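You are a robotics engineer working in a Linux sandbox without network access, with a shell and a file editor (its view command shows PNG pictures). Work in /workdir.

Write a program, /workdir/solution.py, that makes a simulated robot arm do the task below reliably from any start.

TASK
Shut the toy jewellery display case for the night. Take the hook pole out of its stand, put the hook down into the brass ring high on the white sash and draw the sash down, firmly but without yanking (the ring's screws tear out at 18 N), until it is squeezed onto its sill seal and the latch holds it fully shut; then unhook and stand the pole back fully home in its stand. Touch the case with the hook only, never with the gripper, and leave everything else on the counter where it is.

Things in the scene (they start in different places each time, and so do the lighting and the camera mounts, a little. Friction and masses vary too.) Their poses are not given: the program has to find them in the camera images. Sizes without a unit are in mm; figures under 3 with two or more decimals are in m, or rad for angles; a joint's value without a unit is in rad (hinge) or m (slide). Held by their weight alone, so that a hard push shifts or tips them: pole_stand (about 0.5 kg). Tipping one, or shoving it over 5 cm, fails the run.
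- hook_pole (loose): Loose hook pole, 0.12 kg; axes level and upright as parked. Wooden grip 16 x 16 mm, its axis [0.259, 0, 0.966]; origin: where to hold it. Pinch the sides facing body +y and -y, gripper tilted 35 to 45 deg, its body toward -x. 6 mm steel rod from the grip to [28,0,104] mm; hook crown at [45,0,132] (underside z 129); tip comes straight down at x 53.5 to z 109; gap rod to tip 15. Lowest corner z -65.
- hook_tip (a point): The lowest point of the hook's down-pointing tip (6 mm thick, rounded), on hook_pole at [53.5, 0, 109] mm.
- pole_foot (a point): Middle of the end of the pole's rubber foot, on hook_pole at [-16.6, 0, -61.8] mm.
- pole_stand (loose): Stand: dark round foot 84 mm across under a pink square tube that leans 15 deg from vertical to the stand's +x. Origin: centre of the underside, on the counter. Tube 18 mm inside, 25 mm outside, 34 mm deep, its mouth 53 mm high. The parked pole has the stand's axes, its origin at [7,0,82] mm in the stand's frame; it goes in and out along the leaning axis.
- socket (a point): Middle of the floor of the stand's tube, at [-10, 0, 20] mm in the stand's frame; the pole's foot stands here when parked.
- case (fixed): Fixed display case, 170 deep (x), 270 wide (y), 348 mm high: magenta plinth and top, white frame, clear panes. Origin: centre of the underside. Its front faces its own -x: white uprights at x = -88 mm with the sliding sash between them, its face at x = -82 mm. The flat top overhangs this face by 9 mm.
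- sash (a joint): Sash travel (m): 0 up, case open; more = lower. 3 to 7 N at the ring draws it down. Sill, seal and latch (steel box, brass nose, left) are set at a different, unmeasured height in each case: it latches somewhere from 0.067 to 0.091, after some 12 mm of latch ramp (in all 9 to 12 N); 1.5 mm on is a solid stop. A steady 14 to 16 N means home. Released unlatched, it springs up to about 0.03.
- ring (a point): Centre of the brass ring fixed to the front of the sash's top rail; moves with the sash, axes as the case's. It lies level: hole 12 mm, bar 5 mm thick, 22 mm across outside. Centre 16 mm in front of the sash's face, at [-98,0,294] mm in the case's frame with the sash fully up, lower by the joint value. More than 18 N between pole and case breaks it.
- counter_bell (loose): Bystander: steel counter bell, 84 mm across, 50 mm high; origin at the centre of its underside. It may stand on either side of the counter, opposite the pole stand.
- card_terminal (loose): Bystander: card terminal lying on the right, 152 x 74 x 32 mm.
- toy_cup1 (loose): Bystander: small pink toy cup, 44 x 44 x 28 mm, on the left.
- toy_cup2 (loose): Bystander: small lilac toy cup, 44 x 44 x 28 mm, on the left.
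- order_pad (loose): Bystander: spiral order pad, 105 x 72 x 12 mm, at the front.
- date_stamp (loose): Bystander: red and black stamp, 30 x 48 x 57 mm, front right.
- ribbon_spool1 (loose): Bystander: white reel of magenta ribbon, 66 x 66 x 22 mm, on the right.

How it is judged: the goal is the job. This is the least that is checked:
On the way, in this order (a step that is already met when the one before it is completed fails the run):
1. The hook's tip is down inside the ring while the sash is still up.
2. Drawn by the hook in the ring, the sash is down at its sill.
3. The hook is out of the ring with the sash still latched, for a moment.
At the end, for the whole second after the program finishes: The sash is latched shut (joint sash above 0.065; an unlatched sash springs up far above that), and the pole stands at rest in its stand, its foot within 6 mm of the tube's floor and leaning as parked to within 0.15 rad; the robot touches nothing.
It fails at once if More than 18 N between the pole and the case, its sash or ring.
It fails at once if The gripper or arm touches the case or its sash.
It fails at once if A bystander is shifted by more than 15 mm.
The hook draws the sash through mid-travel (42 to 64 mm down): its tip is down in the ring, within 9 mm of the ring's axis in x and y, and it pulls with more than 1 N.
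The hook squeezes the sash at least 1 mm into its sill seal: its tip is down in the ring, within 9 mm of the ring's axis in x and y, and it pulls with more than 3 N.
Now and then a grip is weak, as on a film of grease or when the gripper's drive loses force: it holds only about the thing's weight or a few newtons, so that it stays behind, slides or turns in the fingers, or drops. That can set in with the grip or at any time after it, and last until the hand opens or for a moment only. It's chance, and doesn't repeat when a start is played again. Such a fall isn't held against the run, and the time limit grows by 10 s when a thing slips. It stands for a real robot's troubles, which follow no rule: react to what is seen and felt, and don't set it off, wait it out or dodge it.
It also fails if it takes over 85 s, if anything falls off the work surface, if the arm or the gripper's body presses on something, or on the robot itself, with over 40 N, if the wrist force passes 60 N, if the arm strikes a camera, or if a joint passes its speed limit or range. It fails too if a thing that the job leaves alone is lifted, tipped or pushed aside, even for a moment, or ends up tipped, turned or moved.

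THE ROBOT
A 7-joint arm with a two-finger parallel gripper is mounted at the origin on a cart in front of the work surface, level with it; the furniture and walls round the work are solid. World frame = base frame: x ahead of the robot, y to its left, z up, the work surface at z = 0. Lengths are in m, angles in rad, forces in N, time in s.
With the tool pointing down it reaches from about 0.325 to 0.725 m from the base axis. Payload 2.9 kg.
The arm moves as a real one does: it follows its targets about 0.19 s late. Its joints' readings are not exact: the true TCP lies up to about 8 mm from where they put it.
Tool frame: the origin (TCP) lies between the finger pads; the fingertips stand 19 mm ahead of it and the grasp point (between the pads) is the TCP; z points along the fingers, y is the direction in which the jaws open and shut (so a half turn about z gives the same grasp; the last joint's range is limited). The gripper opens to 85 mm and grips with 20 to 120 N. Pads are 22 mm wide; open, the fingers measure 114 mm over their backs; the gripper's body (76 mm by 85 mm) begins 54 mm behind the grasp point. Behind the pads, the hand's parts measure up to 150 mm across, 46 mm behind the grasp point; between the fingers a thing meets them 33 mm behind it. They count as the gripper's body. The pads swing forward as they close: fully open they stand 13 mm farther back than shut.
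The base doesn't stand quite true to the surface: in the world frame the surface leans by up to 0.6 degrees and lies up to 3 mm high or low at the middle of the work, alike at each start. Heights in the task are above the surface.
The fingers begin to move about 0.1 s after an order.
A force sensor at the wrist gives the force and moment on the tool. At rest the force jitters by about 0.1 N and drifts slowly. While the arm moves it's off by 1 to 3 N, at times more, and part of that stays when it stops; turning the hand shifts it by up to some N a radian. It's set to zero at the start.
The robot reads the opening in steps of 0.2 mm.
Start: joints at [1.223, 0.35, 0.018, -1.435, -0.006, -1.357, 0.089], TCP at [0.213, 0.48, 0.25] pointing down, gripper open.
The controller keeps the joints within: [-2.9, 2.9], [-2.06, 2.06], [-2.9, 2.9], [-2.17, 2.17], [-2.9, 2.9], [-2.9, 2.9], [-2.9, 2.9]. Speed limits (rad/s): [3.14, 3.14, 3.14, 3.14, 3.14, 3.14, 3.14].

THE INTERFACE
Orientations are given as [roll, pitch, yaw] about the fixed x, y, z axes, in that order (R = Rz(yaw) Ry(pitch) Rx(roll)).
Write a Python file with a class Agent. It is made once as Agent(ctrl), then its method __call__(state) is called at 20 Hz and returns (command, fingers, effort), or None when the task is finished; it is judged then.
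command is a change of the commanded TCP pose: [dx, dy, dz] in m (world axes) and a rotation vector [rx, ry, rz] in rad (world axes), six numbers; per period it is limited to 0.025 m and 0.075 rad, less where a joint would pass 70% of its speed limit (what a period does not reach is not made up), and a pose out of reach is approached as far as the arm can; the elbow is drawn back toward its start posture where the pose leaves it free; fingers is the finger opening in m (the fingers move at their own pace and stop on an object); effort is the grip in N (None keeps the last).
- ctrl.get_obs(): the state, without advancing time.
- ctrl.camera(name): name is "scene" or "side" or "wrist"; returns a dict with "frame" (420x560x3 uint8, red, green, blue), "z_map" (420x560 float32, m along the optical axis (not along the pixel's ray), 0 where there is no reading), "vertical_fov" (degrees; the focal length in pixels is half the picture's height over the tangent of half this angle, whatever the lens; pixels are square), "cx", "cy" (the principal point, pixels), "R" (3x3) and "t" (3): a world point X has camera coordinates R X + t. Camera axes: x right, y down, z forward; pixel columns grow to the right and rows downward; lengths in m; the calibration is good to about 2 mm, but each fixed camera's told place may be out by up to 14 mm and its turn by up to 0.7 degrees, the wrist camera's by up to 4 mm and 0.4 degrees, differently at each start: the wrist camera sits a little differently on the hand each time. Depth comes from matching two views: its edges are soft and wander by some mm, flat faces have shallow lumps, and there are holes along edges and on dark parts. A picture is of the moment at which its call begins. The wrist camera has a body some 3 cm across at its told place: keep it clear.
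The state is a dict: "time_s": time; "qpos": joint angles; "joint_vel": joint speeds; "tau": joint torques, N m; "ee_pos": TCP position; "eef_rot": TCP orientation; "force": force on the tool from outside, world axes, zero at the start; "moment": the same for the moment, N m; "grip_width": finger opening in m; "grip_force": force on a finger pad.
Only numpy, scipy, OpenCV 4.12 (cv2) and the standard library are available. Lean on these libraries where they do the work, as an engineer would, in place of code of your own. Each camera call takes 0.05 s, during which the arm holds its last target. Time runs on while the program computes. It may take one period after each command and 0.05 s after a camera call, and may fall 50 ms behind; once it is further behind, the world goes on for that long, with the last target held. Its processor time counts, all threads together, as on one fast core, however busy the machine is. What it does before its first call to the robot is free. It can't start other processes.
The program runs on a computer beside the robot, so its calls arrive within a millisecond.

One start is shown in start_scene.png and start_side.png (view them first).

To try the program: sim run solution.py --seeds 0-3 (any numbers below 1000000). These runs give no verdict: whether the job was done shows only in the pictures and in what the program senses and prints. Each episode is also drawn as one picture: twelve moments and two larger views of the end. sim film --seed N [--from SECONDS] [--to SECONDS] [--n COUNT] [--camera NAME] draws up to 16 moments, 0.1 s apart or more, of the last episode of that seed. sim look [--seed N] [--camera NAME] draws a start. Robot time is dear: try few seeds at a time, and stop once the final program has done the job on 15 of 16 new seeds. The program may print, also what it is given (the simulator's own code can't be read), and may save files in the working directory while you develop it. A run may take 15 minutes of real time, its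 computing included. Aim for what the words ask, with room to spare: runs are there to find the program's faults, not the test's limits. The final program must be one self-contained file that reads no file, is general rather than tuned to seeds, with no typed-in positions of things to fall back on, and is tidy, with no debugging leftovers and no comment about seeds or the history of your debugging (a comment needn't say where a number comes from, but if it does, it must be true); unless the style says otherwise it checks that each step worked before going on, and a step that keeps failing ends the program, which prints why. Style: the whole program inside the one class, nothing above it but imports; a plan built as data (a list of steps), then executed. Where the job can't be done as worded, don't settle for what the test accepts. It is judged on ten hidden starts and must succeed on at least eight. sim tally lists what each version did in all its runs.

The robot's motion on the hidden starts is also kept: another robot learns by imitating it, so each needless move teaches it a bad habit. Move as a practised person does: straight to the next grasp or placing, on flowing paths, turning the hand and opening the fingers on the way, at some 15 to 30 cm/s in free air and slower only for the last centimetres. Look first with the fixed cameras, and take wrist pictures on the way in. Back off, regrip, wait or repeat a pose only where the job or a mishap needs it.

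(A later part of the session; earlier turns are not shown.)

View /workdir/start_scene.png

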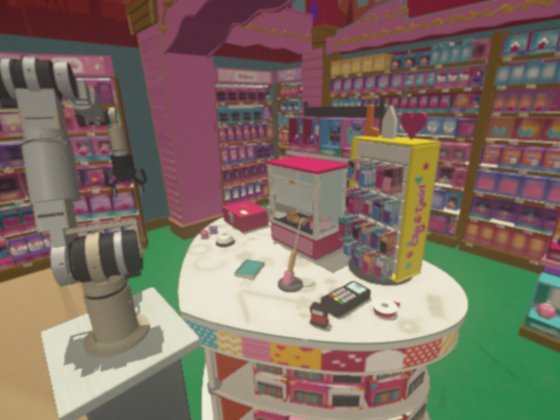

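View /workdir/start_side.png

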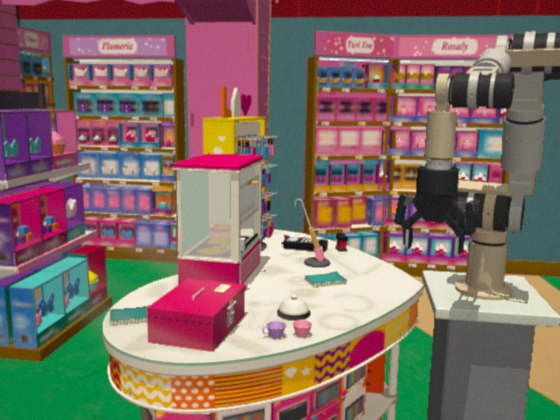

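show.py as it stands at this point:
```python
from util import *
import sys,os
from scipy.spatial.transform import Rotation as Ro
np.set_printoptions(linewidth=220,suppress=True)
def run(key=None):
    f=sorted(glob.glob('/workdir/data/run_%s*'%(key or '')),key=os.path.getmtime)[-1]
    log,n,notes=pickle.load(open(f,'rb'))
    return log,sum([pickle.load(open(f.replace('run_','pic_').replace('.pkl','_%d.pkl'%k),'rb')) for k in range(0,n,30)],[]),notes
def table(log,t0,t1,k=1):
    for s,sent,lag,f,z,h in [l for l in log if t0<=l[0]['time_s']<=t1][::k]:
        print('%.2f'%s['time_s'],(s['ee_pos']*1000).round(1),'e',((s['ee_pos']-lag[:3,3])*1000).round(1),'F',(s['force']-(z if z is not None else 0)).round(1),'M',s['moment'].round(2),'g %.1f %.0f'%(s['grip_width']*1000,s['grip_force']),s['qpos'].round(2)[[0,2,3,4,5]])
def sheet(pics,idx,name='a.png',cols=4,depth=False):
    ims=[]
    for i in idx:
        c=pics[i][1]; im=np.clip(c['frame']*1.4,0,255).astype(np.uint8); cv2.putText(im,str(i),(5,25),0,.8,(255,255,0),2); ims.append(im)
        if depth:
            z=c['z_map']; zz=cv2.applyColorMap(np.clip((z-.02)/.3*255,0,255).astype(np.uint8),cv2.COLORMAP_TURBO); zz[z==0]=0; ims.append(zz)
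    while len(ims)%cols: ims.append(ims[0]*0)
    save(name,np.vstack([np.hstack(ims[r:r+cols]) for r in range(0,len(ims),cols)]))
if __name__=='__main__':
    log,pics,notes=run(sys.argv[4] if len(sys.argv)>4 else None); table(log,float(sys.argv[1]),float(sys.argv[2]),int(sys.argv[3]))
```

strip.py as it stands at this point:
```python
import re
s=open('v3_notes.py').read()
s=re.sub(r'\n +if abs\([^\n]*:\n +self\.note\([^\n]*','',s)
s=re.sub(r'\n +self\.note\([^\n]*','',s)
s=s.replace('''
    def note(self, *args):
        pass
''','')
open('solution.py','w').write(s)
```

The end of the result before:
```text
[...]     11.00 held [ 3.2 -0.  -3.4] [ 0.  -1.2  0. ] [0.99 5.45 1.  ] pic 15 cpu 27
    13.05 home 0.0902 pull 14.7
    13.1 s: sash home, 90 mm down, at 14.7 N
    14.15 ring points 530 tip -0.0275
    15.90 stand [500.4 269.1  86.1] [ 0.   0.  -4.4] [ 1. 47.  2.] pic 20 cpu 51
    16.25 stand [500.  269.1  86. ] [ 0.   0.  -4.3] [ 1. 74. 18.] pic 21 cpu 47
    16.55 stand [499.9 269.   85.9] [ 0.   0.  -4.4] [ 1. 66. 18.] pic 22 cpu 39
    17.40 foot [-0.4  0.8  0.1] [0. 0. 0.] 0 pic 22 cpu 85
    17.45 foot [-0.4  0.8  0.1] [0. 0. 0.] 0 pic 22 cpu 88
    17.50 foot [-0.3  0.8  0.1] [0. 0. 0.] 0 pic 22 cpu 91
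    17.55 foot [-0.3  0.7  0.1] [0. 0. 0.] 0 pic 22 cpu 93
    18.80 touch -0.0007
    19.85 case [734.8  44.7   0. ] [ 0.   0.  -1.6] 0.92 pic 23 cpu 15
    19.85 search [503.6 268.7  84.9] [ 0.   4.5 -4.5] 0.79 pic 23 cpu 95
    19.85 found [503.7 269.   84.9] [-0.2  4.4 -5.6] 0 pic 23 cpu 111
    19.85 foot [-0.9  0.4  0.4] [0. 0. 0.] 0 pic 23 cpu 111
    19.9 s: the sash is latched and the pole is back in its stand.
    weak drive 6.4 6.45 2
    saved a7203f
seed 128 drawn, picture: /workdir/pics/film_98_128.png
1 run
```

```bash
cd /workdir && mk(){ cat v3_notes.py devtail.py > dev_$1.py; cat >> dev_$1.py <<EOF
Dev=Agent
class Agent(Dev):
    once=True
    def hook_ring(s):
        if s.once: s.once=False; s.ring[:3,3]+=$2
        return (yield from Dev.hook_ring(s))
EOF
}; mk a "[0.002,0,-0.009]"; mk b "[0,0.007,0]"; sim run dev_a.py --seeds 128 2>&1 | cut -c1-170 | grep -v "stand \[\|foot \["; sim run dev_b.py --seeds 127 2>&1 | cut -c1-170| grep -v "foot \["
```

```text
seed 128: ran (25.12 s, 0.17 s of it while the program computed)
  peaks (forces smoothed over 0.04 s; joint_speed as a share of its limit): {'wrist_N': 13.43, 'joint_speed': 0.31}
  printed:
    0.26 case [724.9  46.5   0. ] [ 0.  0. -2.] 0 pic 2 cpu 7
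    0.26 pole [503.6 263.   82. ] [0. 0. 0.] 0 pic 2 cpu 11
    1.71 rough [505.  269.3  86. ] [-0.5  4.4 -7.2] 0.99 pic 3 cpu 63
    2.11 parked [505.3 268.6  86.1] [ 0.5  4.3 -5. ] 0.99 pic 4 cpu 55
    3.91 held [ 0.6 -0.  -0.8] [0.  0.2 0. ] [1.  1.1 1. ] pic 5 cpu 23
    5.16 ring [637.8  48.1 278.9] [ 0.  0. -2.] [  0.99 133.  ] pic 7 cpu 35
    5.71 ring [637.7  47.9 280. ] [ 0.  0. -2.] [  1. 197.] pic 8 cpu 35
    6.96 tip [-0.3  1.3  0.8] [0.1 0.1 0. ] 0 pic 9 cpu 53
    7.01 tip [-0.3  1.1 -0.7] [0.1 0.1 0. ] 0 pic 9 cpu 56
    7.46 bearing 0.0080
    7.51 corrected 0.0078
    8.8 s, hook_ring: the tip did not go into the ring
    9.21 ring [638.   47.9 275.7] [ 0.  0. -2.] [  1. 238.] pic 12 cpu 39
    9.56 ring [638.   47.9 275.7] [ 0.  0. -2.] [  1. 236.] pic 13 cpu 39
    10.71 tip [-0.   1.1  0.5] [0.  0.  0.1] 0 pic 14 cpu 50
    11.46 bearing 0.0167
    16.81 home 0.0907 pull 14.1
    16.8 s: sash home, 91 mm down, at 14.1 N
    17.91 ring points 583 tip -0.0280
    22.66 touch -0.0007
    23.71 case [734.8  44.5   0. ] [ 0.   0.  -1.6] 0.9 pic 28 cpu 11
    23.71 search [503.5 267.6  84.7] [ 0.6  4.4 -5.3] 0.86 pic 28 cpu 107
    23.71 found [503.5 267.6  84.7] [ 0.6  4.4 -5.3] 0 pic 28 cpu 127
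    23.7 s: the sash is latched and the pole is back in its stand.
    saved a7203f
seed 128 drawn, picture: /workdir/pics/film_99_128.png
1 run
seed 127: ran (24.74 s, 0.14 s of it while the program computed)
  peaks (forces smoothed over 0.04 s; joint_speed as a share of its limit): {'wrist_N': 14.23, 'joint_speed': 0.58}
  printed:
    0.20 case [691.5  16.7   0. ] [0. 0. 7.] 0 pic 2 cpu 11
    0.20 pole [479.4 235.9  82. ] [0. 0. 0.] 0 pic 2 cpu 11
    1.70 rough [487.9 245.3  83.1] [ -0.8   4.3 -11.7] 0.99 pic 3 cpu 39
    2.15 stand [484.8 247.3  83.4] [ 0.   0.  -9.2] [  0.98 296.   161.  ] pic 4 cpu 59
    2.15 parked [488.2 244.8  82.6] [-0.   4.3 -9.2] 0.98 pic 4 cpu 83
    3.90 held [ 0.6 -0.  -1.4] [0.  0.1 0. ] [1.   1.55 1.  ] pic 5 cpu 27
    5.35 ring [606.2  10.1 283.8] [0. 0. 7.] [  0.99 143.  ] pic 7 cpu 35
    5.90 ring [606.4   9.9 285.1] [0. 0. 7.] [  1. 208.] pic 8 cpu 31
    7.50 bearing -0.0023
    7.55 corrected -0.0023
    8.2 s, hook_ring: the tip did not go into the ring
    8.65 ring [606.5   9.5 282.1] [0. 0. 7.] [  1. 205.] pic 12 cpu 39
    9.05 ring [606.4   9.1 282.1] [0. 0. 7.] [  1. 165.] pic 13 cpu 35
    10.30 tip [ 0.1  0.2 -0.5] [ 0.  0. -0.] 0 pic 14 cpu 56
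    11.05 bearing 0.0171
    16.20 home 0.0812 pull 14.9
    16.2 s: sash home, 81 mm down, at 14.9 N
    17.35 ring points 620 tip -0.0272
    19.20 stand [482.9 246.2  81.8] [ 0.   0.  -9.3] [  0.99 129.    38.  ] pic 24 cpu 55
    19.55 stand [482.9 245.8  81.6] [ 0.   0.  -9.5] [  1. 158.  74.] pic 25 cpu 47
    19.85 stand [483.  245.6  81.6] [ 0.   0.  -9.5] [  1. 151.  66.] pic 26 cpu 47
    22.30 touch -0.0009
    23.35 case [705.2  21.2   0. ] [0.  0.  7.5] 0.79 pic 27 cpu 15
    23.35 search [486.5 245.6  80.7] [ 0.4  4.4 -8.9] 0.78 pic 27 cpu 75
    23.35 found [486.5 245.6  80.7] [ 0.4  4.4 -8.9] 0 pic 27 cpu 91
    23.4 s: the sash is latched and the pole is back in its stand.
    saved 3cbf28
seed 127 drawn, picture: /workdir/pics/film_100_127.png
1 run
```

```bash
cd /workdir && cat v3_notes.py devtail.py > dev_a.py; cat >> dev_a.py <<'EOF'
Dev=Agent
class Agent(Dev):
    def __call__(s,st):
        if 5.0<st['time_s']<5.22: st=dict(st,force=st['force']+np.array([0,11.,0]))
        return super().__call__(st)
EOF
sim run dev_a.py --seeds 127 2>&1 | cut -c1-170| grep -v "foot \[\|stand \[\|held \["; python3 show.py 4.9 6.4 2 3cbf | cut -c1-90; python3 strip.py; python3 -m pyflakes solution.py; awk 'length>100' solution.py; grep -n "note\|seed" solution.py; diff solution_4ca4.py solution.py; md5sum solution.py
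```

```text
seed 127: ran (31.01 s, 0.31 s of it while the program computed)
  peaks (forces smoothed over 0.04 s; joint_speed as a share of its limit): {'wrist_N': 13.82, 'joint_speed': 0.57}
  printed:
    0.25 case [691.5  16.7   0. ] [0. 0. 7.] 0 pic 2 cpu 11
    0.25 pole [479.4 235.9  82. ] [0. 0. 0.] 0 pic 2 cpu 11
    1.75 rough [488.1 245.4  83.4] [ -0.7   4.3 -11.1] 0.99 pic 3 cpu 39
    2.20 parked [488.1 245.1  82.3] [ 0.1  4.4 -9. ] 0.99 pic 4 cpu 59
    5.6 s, carry_to_ring: bumped into something
    9.25 touch -0.0013
    10.30 case [705.6  18.4   0. ] [0.  0.  7.3] 0.82 pic 11 cpu 15
    10.30 search [486.8 244.9  81.1] [ 1.6  4.3 -8. ] 0.82 pic 11 cpu 103
    10.30 found [486.9 244.9  81.2] [ 1.7  4.3 -7.9] 0 pic 11 cpu 119
    10.3 s: taking the pole again from the stand
    10.93 case [705.4  18.4   0. ] [0.  0.  7.3] 0.83 pic 12 cpu 15
    10.93 search [486.8 243.8  81.5] [ 0.8  4.3 -8.4] 0.69 pic 12 cpu 75
    14.41 ring [606.7  10.  283.8] [0. 0. 7.] [  1. 157.] pic 15 cpu 39
    14.96 ring [606.5   9.6 285.1] [0. 0. 7.] [  1. 215.] pic 16 cpu 31
    16.21 tip [0.6 2.8 0.2] [ 0.2 -0.   0.1] 0 pic 17 cpu 63
    16.26 tip [ 0.5  2.7 -1. ] [ 0.2 -0.   0.1] 0 pic 17 cpu 66
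    17.06 bearing 0.0180
    22.11 home 0.0805 pull 14.2
    22.1 s: sash home, 80 mm down, at 14.2 N
    23.26 ring points 438 tip -0.0269
    28.56 touch -0.0007
    29.61 case [704.9  21.7   0. ] [0.  0.  7.4] 0.83 pic 30 cpu 15
    29.61 search [486.3 243.1  80.5] [ 0.1  4.5 -9. ] 0.81 pic 30 cpu 79
    29.61 found [486.3 243.1  80.5] [ 0.   4.5 -9.1] 0 pic 30 cpu 91
    29.6 s: the sash is latched and the pole is back in its stand.
    saved 3cbf28
seed 127 drawn, picture: /workdir/pics/film_101_127.png
1 run
4.90 [490.7 157.2 244. ] e [ 3.1 -0.4  2.8] F [ 1.2 -0.3 -0.9] M [-0.02  0.52 -0.03] g 14.
5.00 [488.  140.9 251.6] e [2.8 1.5 2.4] F [-0.3 -1.3  0.2] M [-0.01  0.55  0.01] g 14.1 9
5.10 [487.7 122.9 258.4] e [2.1 3.3 2.4] F [ 1.3 11.7 -0.2] M [0.02 0.5  0.04] g 14.1 99 [
5.20 [488.5  98.  261.2] e [ 0.6 -6.   1.3] F [ 1.4  7.5 -0.6] M [-0.18  0.41 -0.12] g 14.
5.30 [491.3  98.8 258.2] e [ 0.9 -7.1  0.8] F [ 2.4  0.4 -0.4] M [0.04 0.34 0.03] g 14.1 9
5.40 [493.  121.4 246.5] e [ 0.1 -9.2 -1.3] F [-0.1 -1.8 -2.9] M [-0.08  0.59 -0.08] g 14.
5.50 [493.8 157.1 236.1] e [-1.2 -4.7 -0.3] F [ 1.6  0.6 -2.7] M [0.09 0.53 0.06] g 14.1 9
5.60 [494.2 174.4 231. ] e [-2.  -6.6  1.5] F [ 2.6  1.9 -1.5] M [0.19 0.43 0.11] g 14.1 9
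5.70 [494.1 179.5 228.6] e [-2.3 -6.   0.9] F [ 0.1  1.5 -2.7] M [0.11 0.65 0.06] g 14.1 9
5.80 [495.9 178.9 228.8] e [-0.4 -4.7  1.8] F [ 0.2 -0.4 -0.8] M [ 0.01  0.53 -0.02] g 14.
5.95 [496.7 184.  216.5] e [ 0.3 -5.7 -2. ] F [ 0.1 -0.6 -1.5] M [0.06 0.59 0.01] g 14.1 9
6.05 [497.4 196.  205.1] e [ 0.3 -6.3 -1.2] F [ 1.6 -2.2 -1.9] M [-0.03  0.5  -0.06] g 14.
6.15 [498.2 211.5 190.9] e [ 0.4 -5.8 -0.5] F [-0.2 -0.1 -1.7] M [0.08 0.55 0.02] g 14.1 9
6.25 [498.7 224.8 177.5] e [ 0.4 -5.7  0.7] F [ 0.3  0.5 -1.3] M [0.11 0.55 0.02] g 14.1 9
6.35 [498.2 235.  166.6] e [-0.2 -4.5  1.2] F [ 0.7  0.3 -1.6] M [0.11 0.54 0.02] g 14.1 9
68c68
<         self.trail = None
---
>         self.trail, self.places = None, deque(maxlen=7)  # the last targets; the last true poses
83a84
>         self.places.append(self.hand)
234,235c235,244
<             self.see_held_pole(0.012 if free_depth > 0.010 else np.inf)
<             yield from self.lift_tip(0.004)
---
>             # The pole may have slipped since it was last seen, and be hooked after all.
>             supposed = self.held
>             self.see_held_pole(np.inf)
>             free_depth += self.place(self.hand @ supposed, self.TIP)[2] - self.point(self.TIP)[2]
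>             if free_depth > 0.010:
>                 self.check_slip(0.012)
>         if bearing < 3 or free_depth < 0.010:
>             # The sash may rise with the hook, so lift past the highest that the ring can be.
>             headroom = self.counter_height() + self.RING[2] - self.ring[2, 3]
>             yield from self.lift_tip(max(0, headroom) + 0.012)
688c697,700
<         """Runs through the poses at an even speed; the next motion follows on without a stop."""
---
>         """Runs through the poses at an even speed; the next motion follows on without a stop.
> 
>         On a bump the hand goes back to where it was a moment before.
>         """
704a717,718
>                 self.trail.extend([self.places[0]] * self.trail.maxlen)
>                 yield from self.pause(0.5)
1011a1026,1029
>         self.check_slip(allowed)
>         return pic
> 
>     def check_slip(self, allowed):
1015d1032
<         return pic
cf73be06d998c4fa76632024c59e6b16  solution.py
```

```bash
cd /workdir && sim run solution.py --seeds 140-147 2>&1 | cut -c1-170
```

```text
seed 140: ran (22.12 s, 0.12 s of it while the program computed)
  peaks (forces smoothed over 0.04 s; joint_speed as a share of its limit): {'wrist_N': 13.44, 'joint_speed': 0.36}
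  printed:
    14.3 s: sash home, 88 mm down, at 14.5 N
    20.8 s: the sash is latched and the pole is back in its stand.
seed 141: ran (24.36 s, 0.16 s of it while the program computed)
  peaks (forces smoothed over 0.04 s; joint_speed as a share of its limit): {'wrist_N': 13.12, 'joint_speed': 0.5}
  printed:
    15.7 s: sash home, 93 mm down, at 14.3 N
    23.0 s: the sash is latched and the pole is back in its stand.
seed 142: ran (22.08 s, 0.13 s of it while the program computed)
  peaks (forces smoothed over 0.04 s; joint_speed as a share of its limit): {'wrist_N': 14.26, 'joint_speed': 0.46}
  printed:
    13.9 s: sash home, 89 mm down, at 14.4 N
    20.7 s: the sash is latched and the pole is back in its stand.
seed 143: ran (23.76 s, 0.16 s of it while the program computed)
  peaks (forces smoothed over 0.04 s; joint_speed as a share of its limit): {'wrist_N': 12.73, 'joint_speed': 0.51}
  printed:
    15.3 s: sash home, 84 mm down, at 14.4 N
    22.4 s: the sash is latched and the pole is back in its stand.
seed 144: ran (23.93 s, 0.13 s of it while the program computed)
  peaks (forces smoothed over 0.04 s; joint_speed as a share of its limit): {'wrist_N': 13.25, 'joint_speed': 0.5}
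  printed:
    15.8 s: sash home, 91 mm down, at 14.2 N
    22.6 s: the sash is latched and the pole is back in its stand.
seed 145: ran (24.07 s, 0.07 s of it while the program computed)
  peaks (forces smoothed over 0.04 s; joint_speed as a share of its limit): {'wrist_N': 13.01, 'joint_speed': 0.42}
  printed:
    15.9 s: sash home, 90 mm down, at 14.2 N
    22.7 s: the sash is latched and the pole is back in its stand.
seed 146: ran (23.57 s, 0.07 s of it while the program computed)
  peaks (forces smoothed over 0.04 s; joint_speed as a share of its limit): {'wrist_N': 13.27, 'joint_speed': 0.36}
  printed:
    15.2 s: sash home, 80 mm down, at 14.4 N
    22.2 s: the sash is latched and the pole is back in its stand.
seed 147: ran (19.73 s, 0.13 s of it while the program computed)
  peaks (forces smoothed over 0.04 s; joint_speed as a share of its limit): {'wrist_N': 13.94, 'joint_speed': 0.37}
  printed:
    12.1 s: sash home, 69 mm down, at 15.0 N
    18.4 s: the sash is latched and the pole is back in its stand.
seed 140 drawn, picture: /workdir/pics/film_109_140.png
seed 141 drawn, picture: /workdir/pics/film_109_141.png
seed 142 drawn, picture: /workdir/pics/film_109_142.png
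seed 143 drawn, picture: /workdir/pics/film_109_143.png
seed 144 drawn, picture: /workdir/pics/film_109_144.png
seed 145 drawn, picture: /workdir/pics/film_109_145.png
seed 146 drawn, picture: /workdir/pics/film_109_146.png
seed 147 drawn, picture: /workdir/pics/film_109_147.png
8 run
```

```bash
cd /workdir && sim run solution.py --seeds 148-155 2>&1 | cut -c1-170
```

```text
seed 148: ran (23.15 s, 0.15 s of it while the program computed)
  peaks (forces smoothed over 0.04 s; joint_speed as a share of its limit): {'wrist_N': 12.32, 'joint_speed': 0.55}
  printed:
    15.3 s: sash home, 90 mm down, at 14.2 N
    21.8 s: the sash is latched and the pole is back in its stand.
seed 149: ran (21.37 s, 0.17 s of it while the program computed)
  peaks (forces smoothed over 0.04 s; joint_speed as a share of its limit): {'wrist_N': 13.5, 'joint_speed': 0.33}
  printed:
    13.2 s: sash home, 73 mm down, at 14.7 N
    20.0 s: the sash is latched and the pole is back in its stand.
seed 150: ran (20.4 s, 0.15 s of it while the program computed)
  peaks (forces smoothed over 0.04 s; joint_speed as a share of its limit): {'wrist_N': 13.3, 'joint_speed': 0.32}
  printed:
    13.0 s: sash home, 78 mm down, at 14.6 N
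    19.0 s: the sash is latched and the pole is back in its stand.
seed 151: ran (20.08 s, 0.13 s of it while the program computed)
  peaks (forces smoothed over 0.04 s; joint_speed as a share of its limit): {'wrist_N': 14.54, 'joint_speed': 0.31}
  printed:
    12.2 s: sash home, 69 mm down, at 14.3 N
    18.7 s: the sash is latched and the pole is back in its stand.
seed 152: ran (20.1 s)
  peaks (forces smoothed over 0.04 s; joint_speed as a share of its limit): {'wrist_N': 14.46, 'joint_speed': 0.32}
  printed:
    12.1 s: sash home, 71 mm down, at 14.3 N
    18.8 s: the sash is latched and the pole is back in its stand.
seed 153: ran (22.88 s, 0.23 s of it while the program computed)
  peaks (forces smoothed over 0.04 s; joint_speed as a share of its limit): {'wrist_N': 14.0, 'joint_speed': 0.34}
  printed:
    15.0 s: sash home, 92 mm down, at 14.2 N
    21.4 s: the sash is latched and the pole is back in its stand.
seed 154: ran (25.49 s, 0.14 s of it while the program computed)
  peaks (forces smoothed over 0.04 s; joint_speed as a share of its limit): {'wrist_N': 12.61, 'joint_speed': 0.64}
  printed:
    16.7 s: sash home, 90 mm down, at 14.3 N
    24.1 s: the sash is latched and the pole is back in its stand.
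seed 155: ran (22.36 s, 0.16 s of it while the program computed)
  peaks (forces smoothed over 0.04 s; joint_speed as a share of its limit): {'wrist_N': 12.51, 'joint_speed': 0.53}
  printed:
    13.9 s: sash home, 73 mm down, at 14.1 N
    21.0 s: the sash is latched and the pole is back in its stand.
seed 148 drawn, picture: /workdir/pics/film_117_148.png
seed 149 drawn, picture: /workdir/pics/film_117_149.png
seed 150 drawn, picture: /workdir/pics/film_117_150.png
seed 151 drawn, picture: /workdir/pics/film_117_151.png
seed 152 drawn, picture: /workdir/pics/film_117_152.png
seed 153 drawn, picture: /workdir/pics/film_117_153.png
seed 154 drawn, picture: /workdir/pics/film_117_154.png
seed 155 drawn, picture: /workdir/pics/film_117_155.png
8 run
```

```bash
cd /workdir && python3 - <<'E'
import cv2,numpy as np
ims=[cv2.imread('pics/film_%d_%d.png'%(109 if s<148 else 117,s))[675:,:600] for s in range(140,156)]
ims=[cv2.resize(i,(440,330),interpolation=cv2.INTER_AREA) for i in ims]
cv2.imwrite('a.png',np.vstack([np.hstack(ims[r:r+4]) for r in range(0,16,4)]))
ims=[cv2.imread('pics/film_%d_%d.png'%(109 if s<148 else 117,s))[450:675,900:] for s in range(140,156)]
ims=[cv2.resize(i[45:195,70:260],None,fx=2.2,fy=2.2,interpolation=cv2.INTER_CUBIC) for i in ims]
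cv2.imwrite('b.png',np.vstack([np.hstack(ims[r:r+4]) for r in range(0,16,4)]))
E
sim tally | tail -40 | cut -c1-260; md5sum solution.py; head -14 solution.py
```

View /workdir/a.png

View /workdir/b.png

```text
versions 1-31: 64 runs
version 32, dev_a.py: 1 runs, on seeds 107; peak wrist force 14 N, highest fall 0 mm, largest shift of a thing to be left alone 0 mm
version 33, solution.py: 8 runs, on seeds 110-117; peak wrist force 14 N, highest fall 0 mm, largest shift of a thing to be left alone 0 mm
version 34, dev.py: 2 runs, on seeds 113,115; peak wrist force 14 N, highest fall 0 mm, largest shift of a thing to be left alone 0 mm
version 35, dev.py: 4 runs, on seeds 113,115,128; peak wrist force 14 N, highest fall 0 mm, largest shift of a thing to be left alone 0 mm
version 36, dev_a.py: 1 runs, on seeds 107; peak wrist force 14 N, highest fall 0 mm, largest shift of a thing to be left alone 0 mm
version 37, solution.py: 16 runs, on seeds 120-135; peak wrist force 61 N, highest fall 0 mm, largest shift of a thing to be left alone 0 mm
version 38, dev_a.py: 1 runs, on seeds 128; peak wrist force 14 N, highest fall 0 mm, largest shift of a thing to be left alone 0 mm
version 39, dev_a.py: 1 runs, on seeds 128; peak wrist force 14 N, highest fall 0 mm, largest shift of a thing to be left alone 0 mm
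version 40, dev_a.py: 1 runs, on seeds 128; peak wrist force 13 N, highest fall 0 mm, largest shift of a thing to be left alone 0 mm
version 41, dev_b.py: 1 runs, on seeds 127; peak wrist force 14 N, highest fall 0 mm, largest shift of a thing to be left alone 0 mm
version 42, dev_a.py: 1 runs, on seeds 127; peak wrist force 14 N, highest fall 0 mm, largest shift of a thing to be left alone 0 mm
version 43, solution.py as it stands: 16 runs, on seeds 140-155; peak wrist force 14 N, highest fall 0 mm, largest shift of a thing to be left alone 0 mm
cf73be06d998c4fa76632024c59e6b16  solution.py
from collections import Counter, deque
from functools import cached_property
from itertools import product
from types import SimpleNamespace

import cv2
import numpy as np
from numpy.linalg import inv, norm
from scipy.optimize import least_squares
from scipy.spatial import cKDTree
from scipy.spatial.transform import Rotation


class Agent:
```

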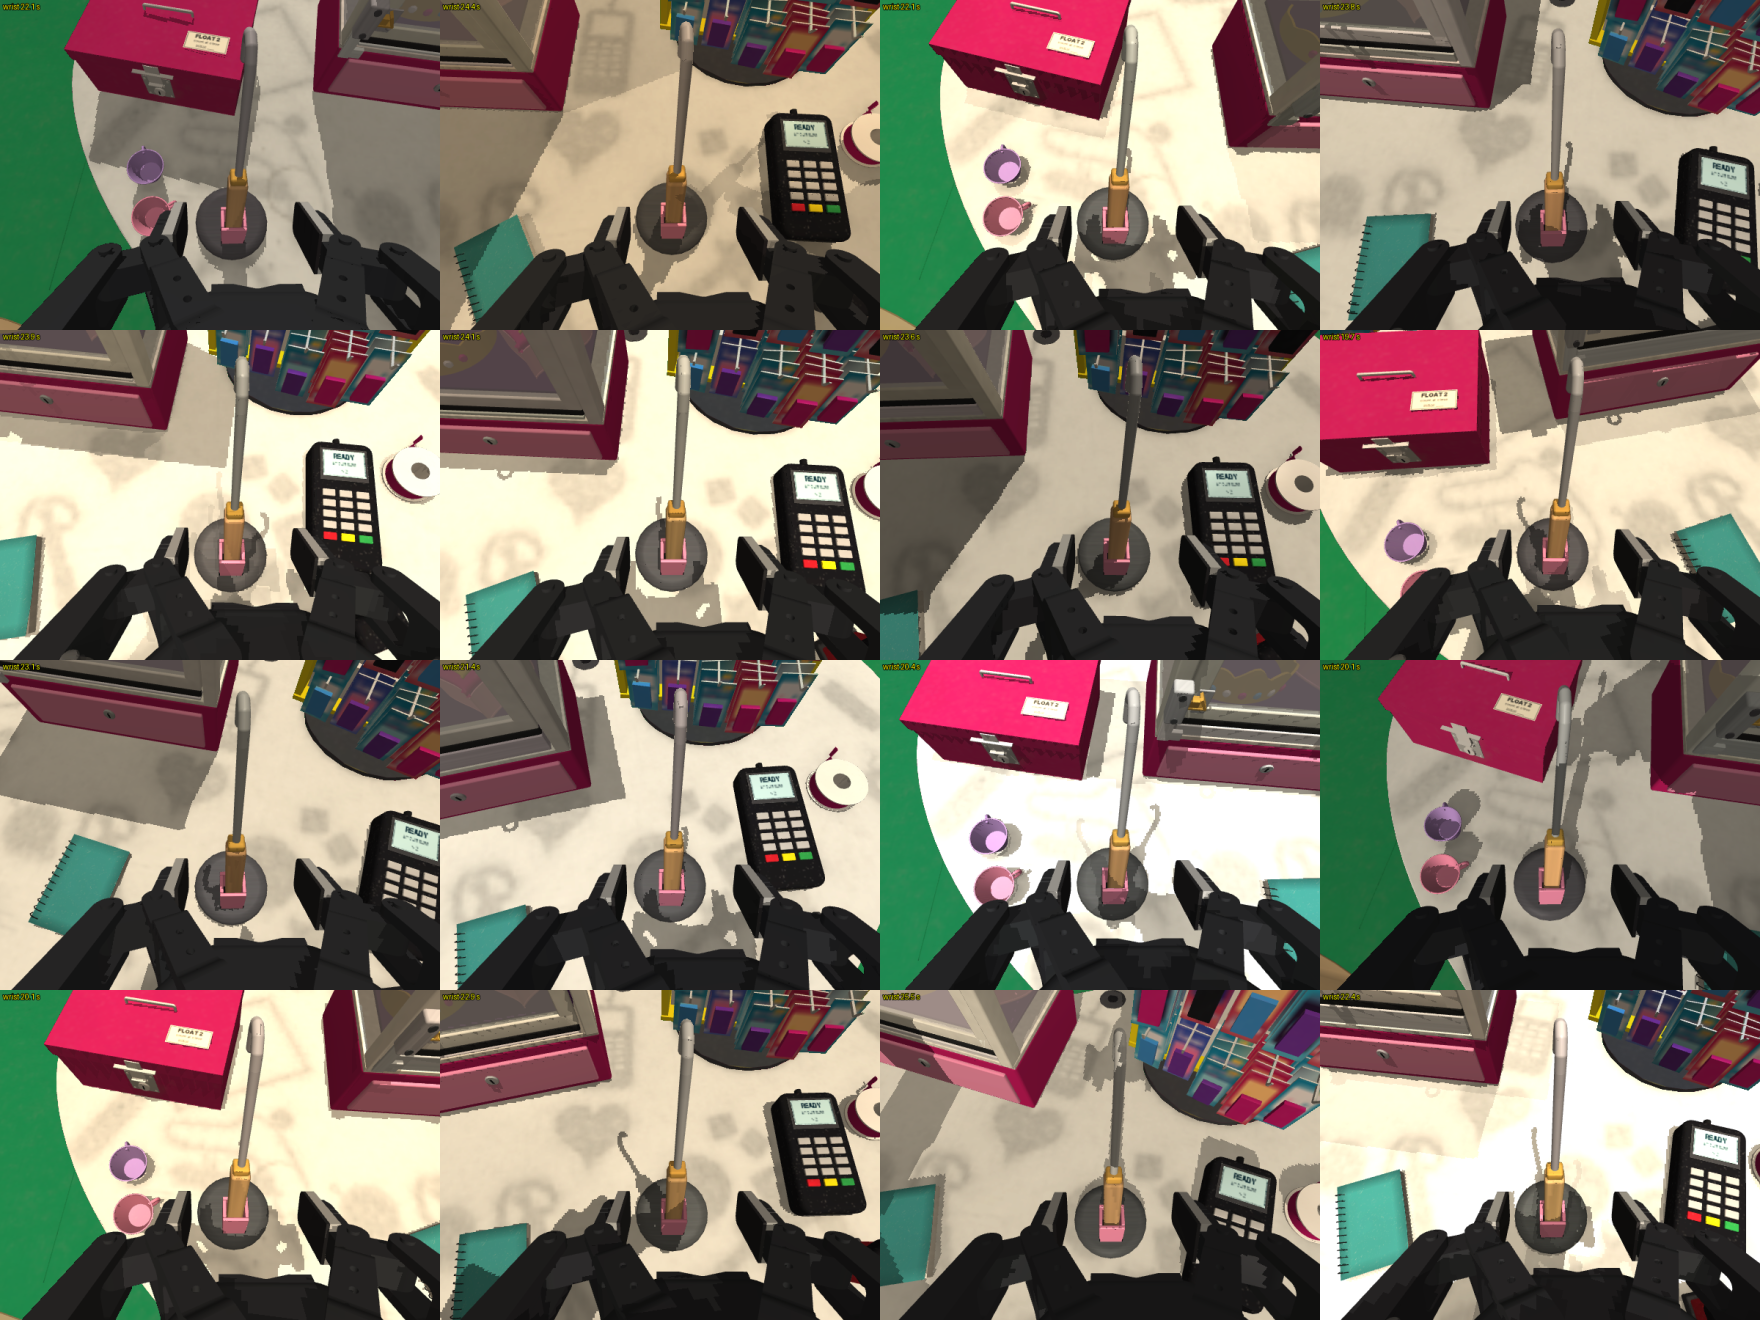

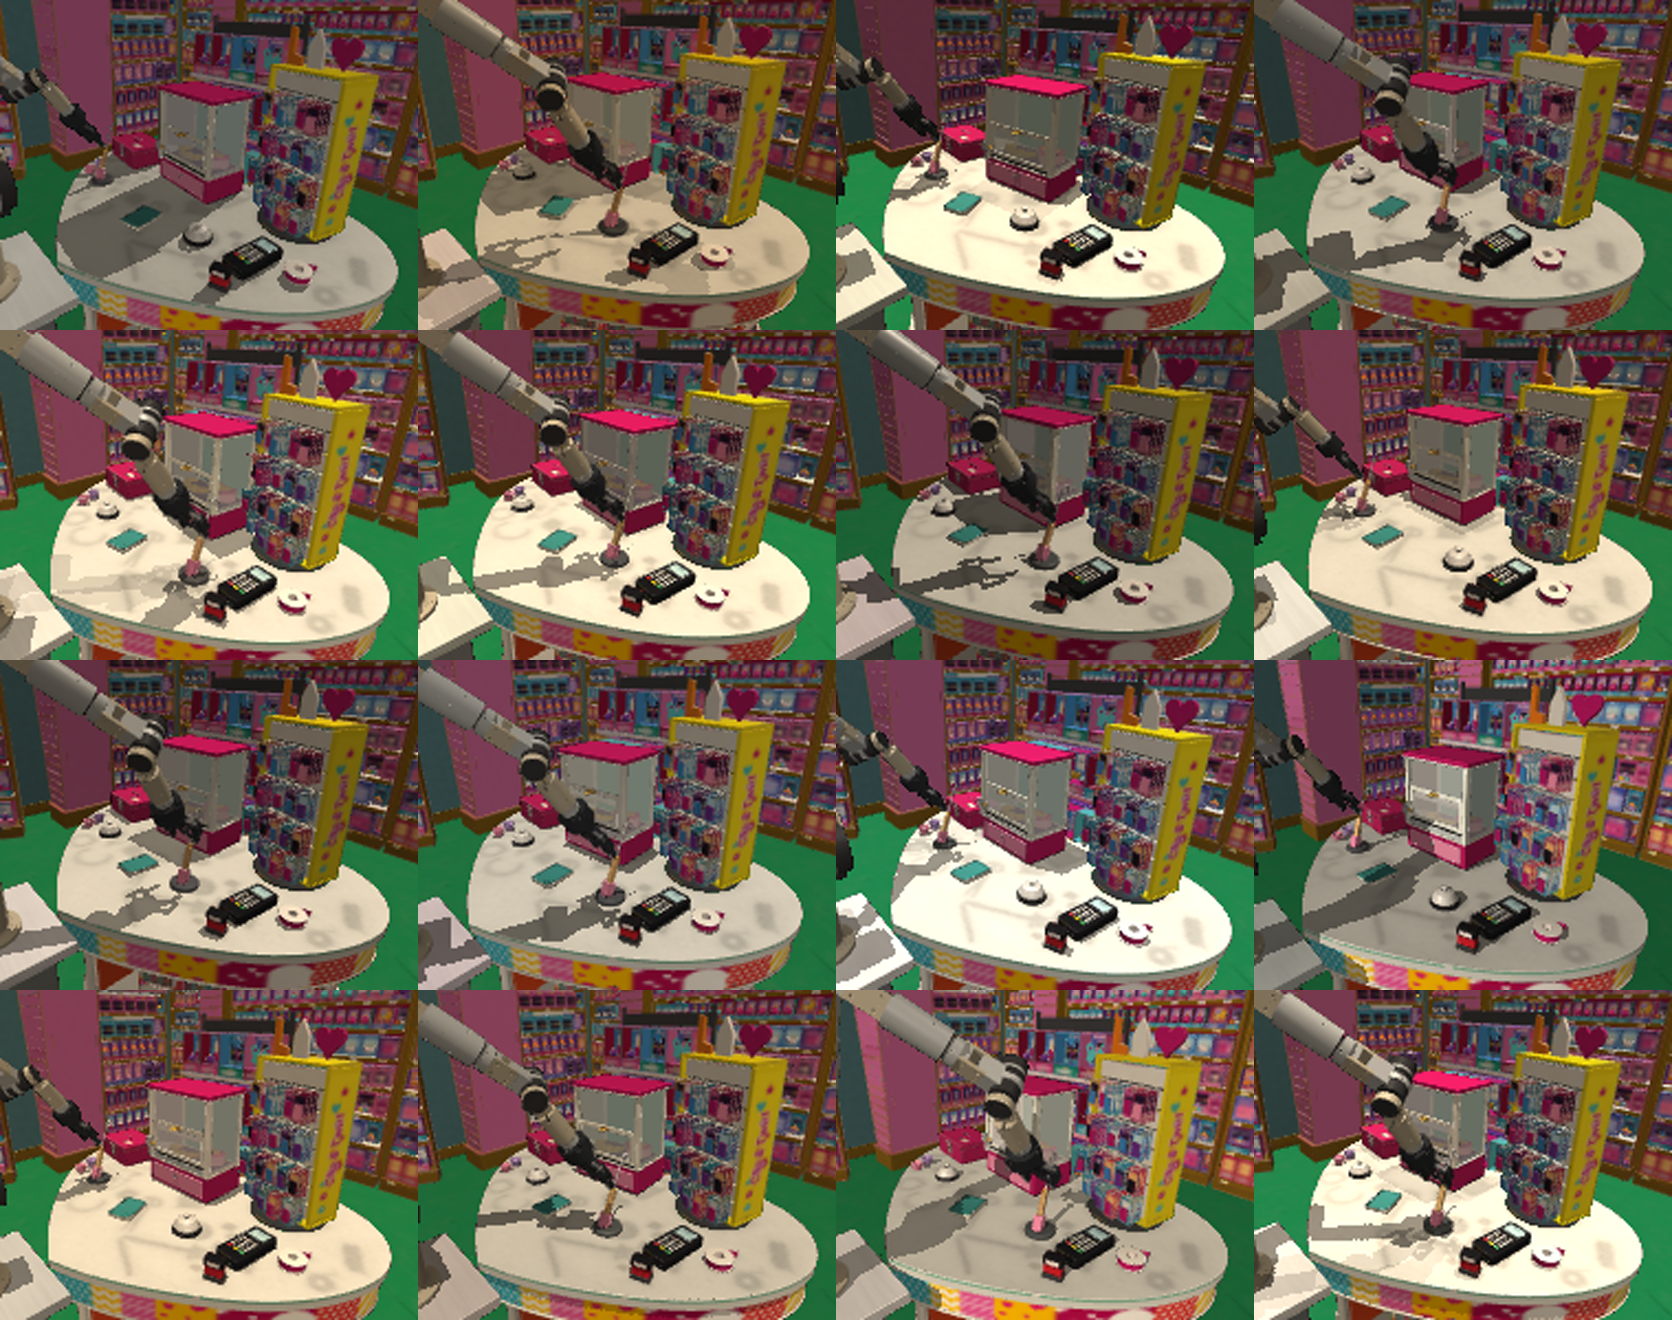

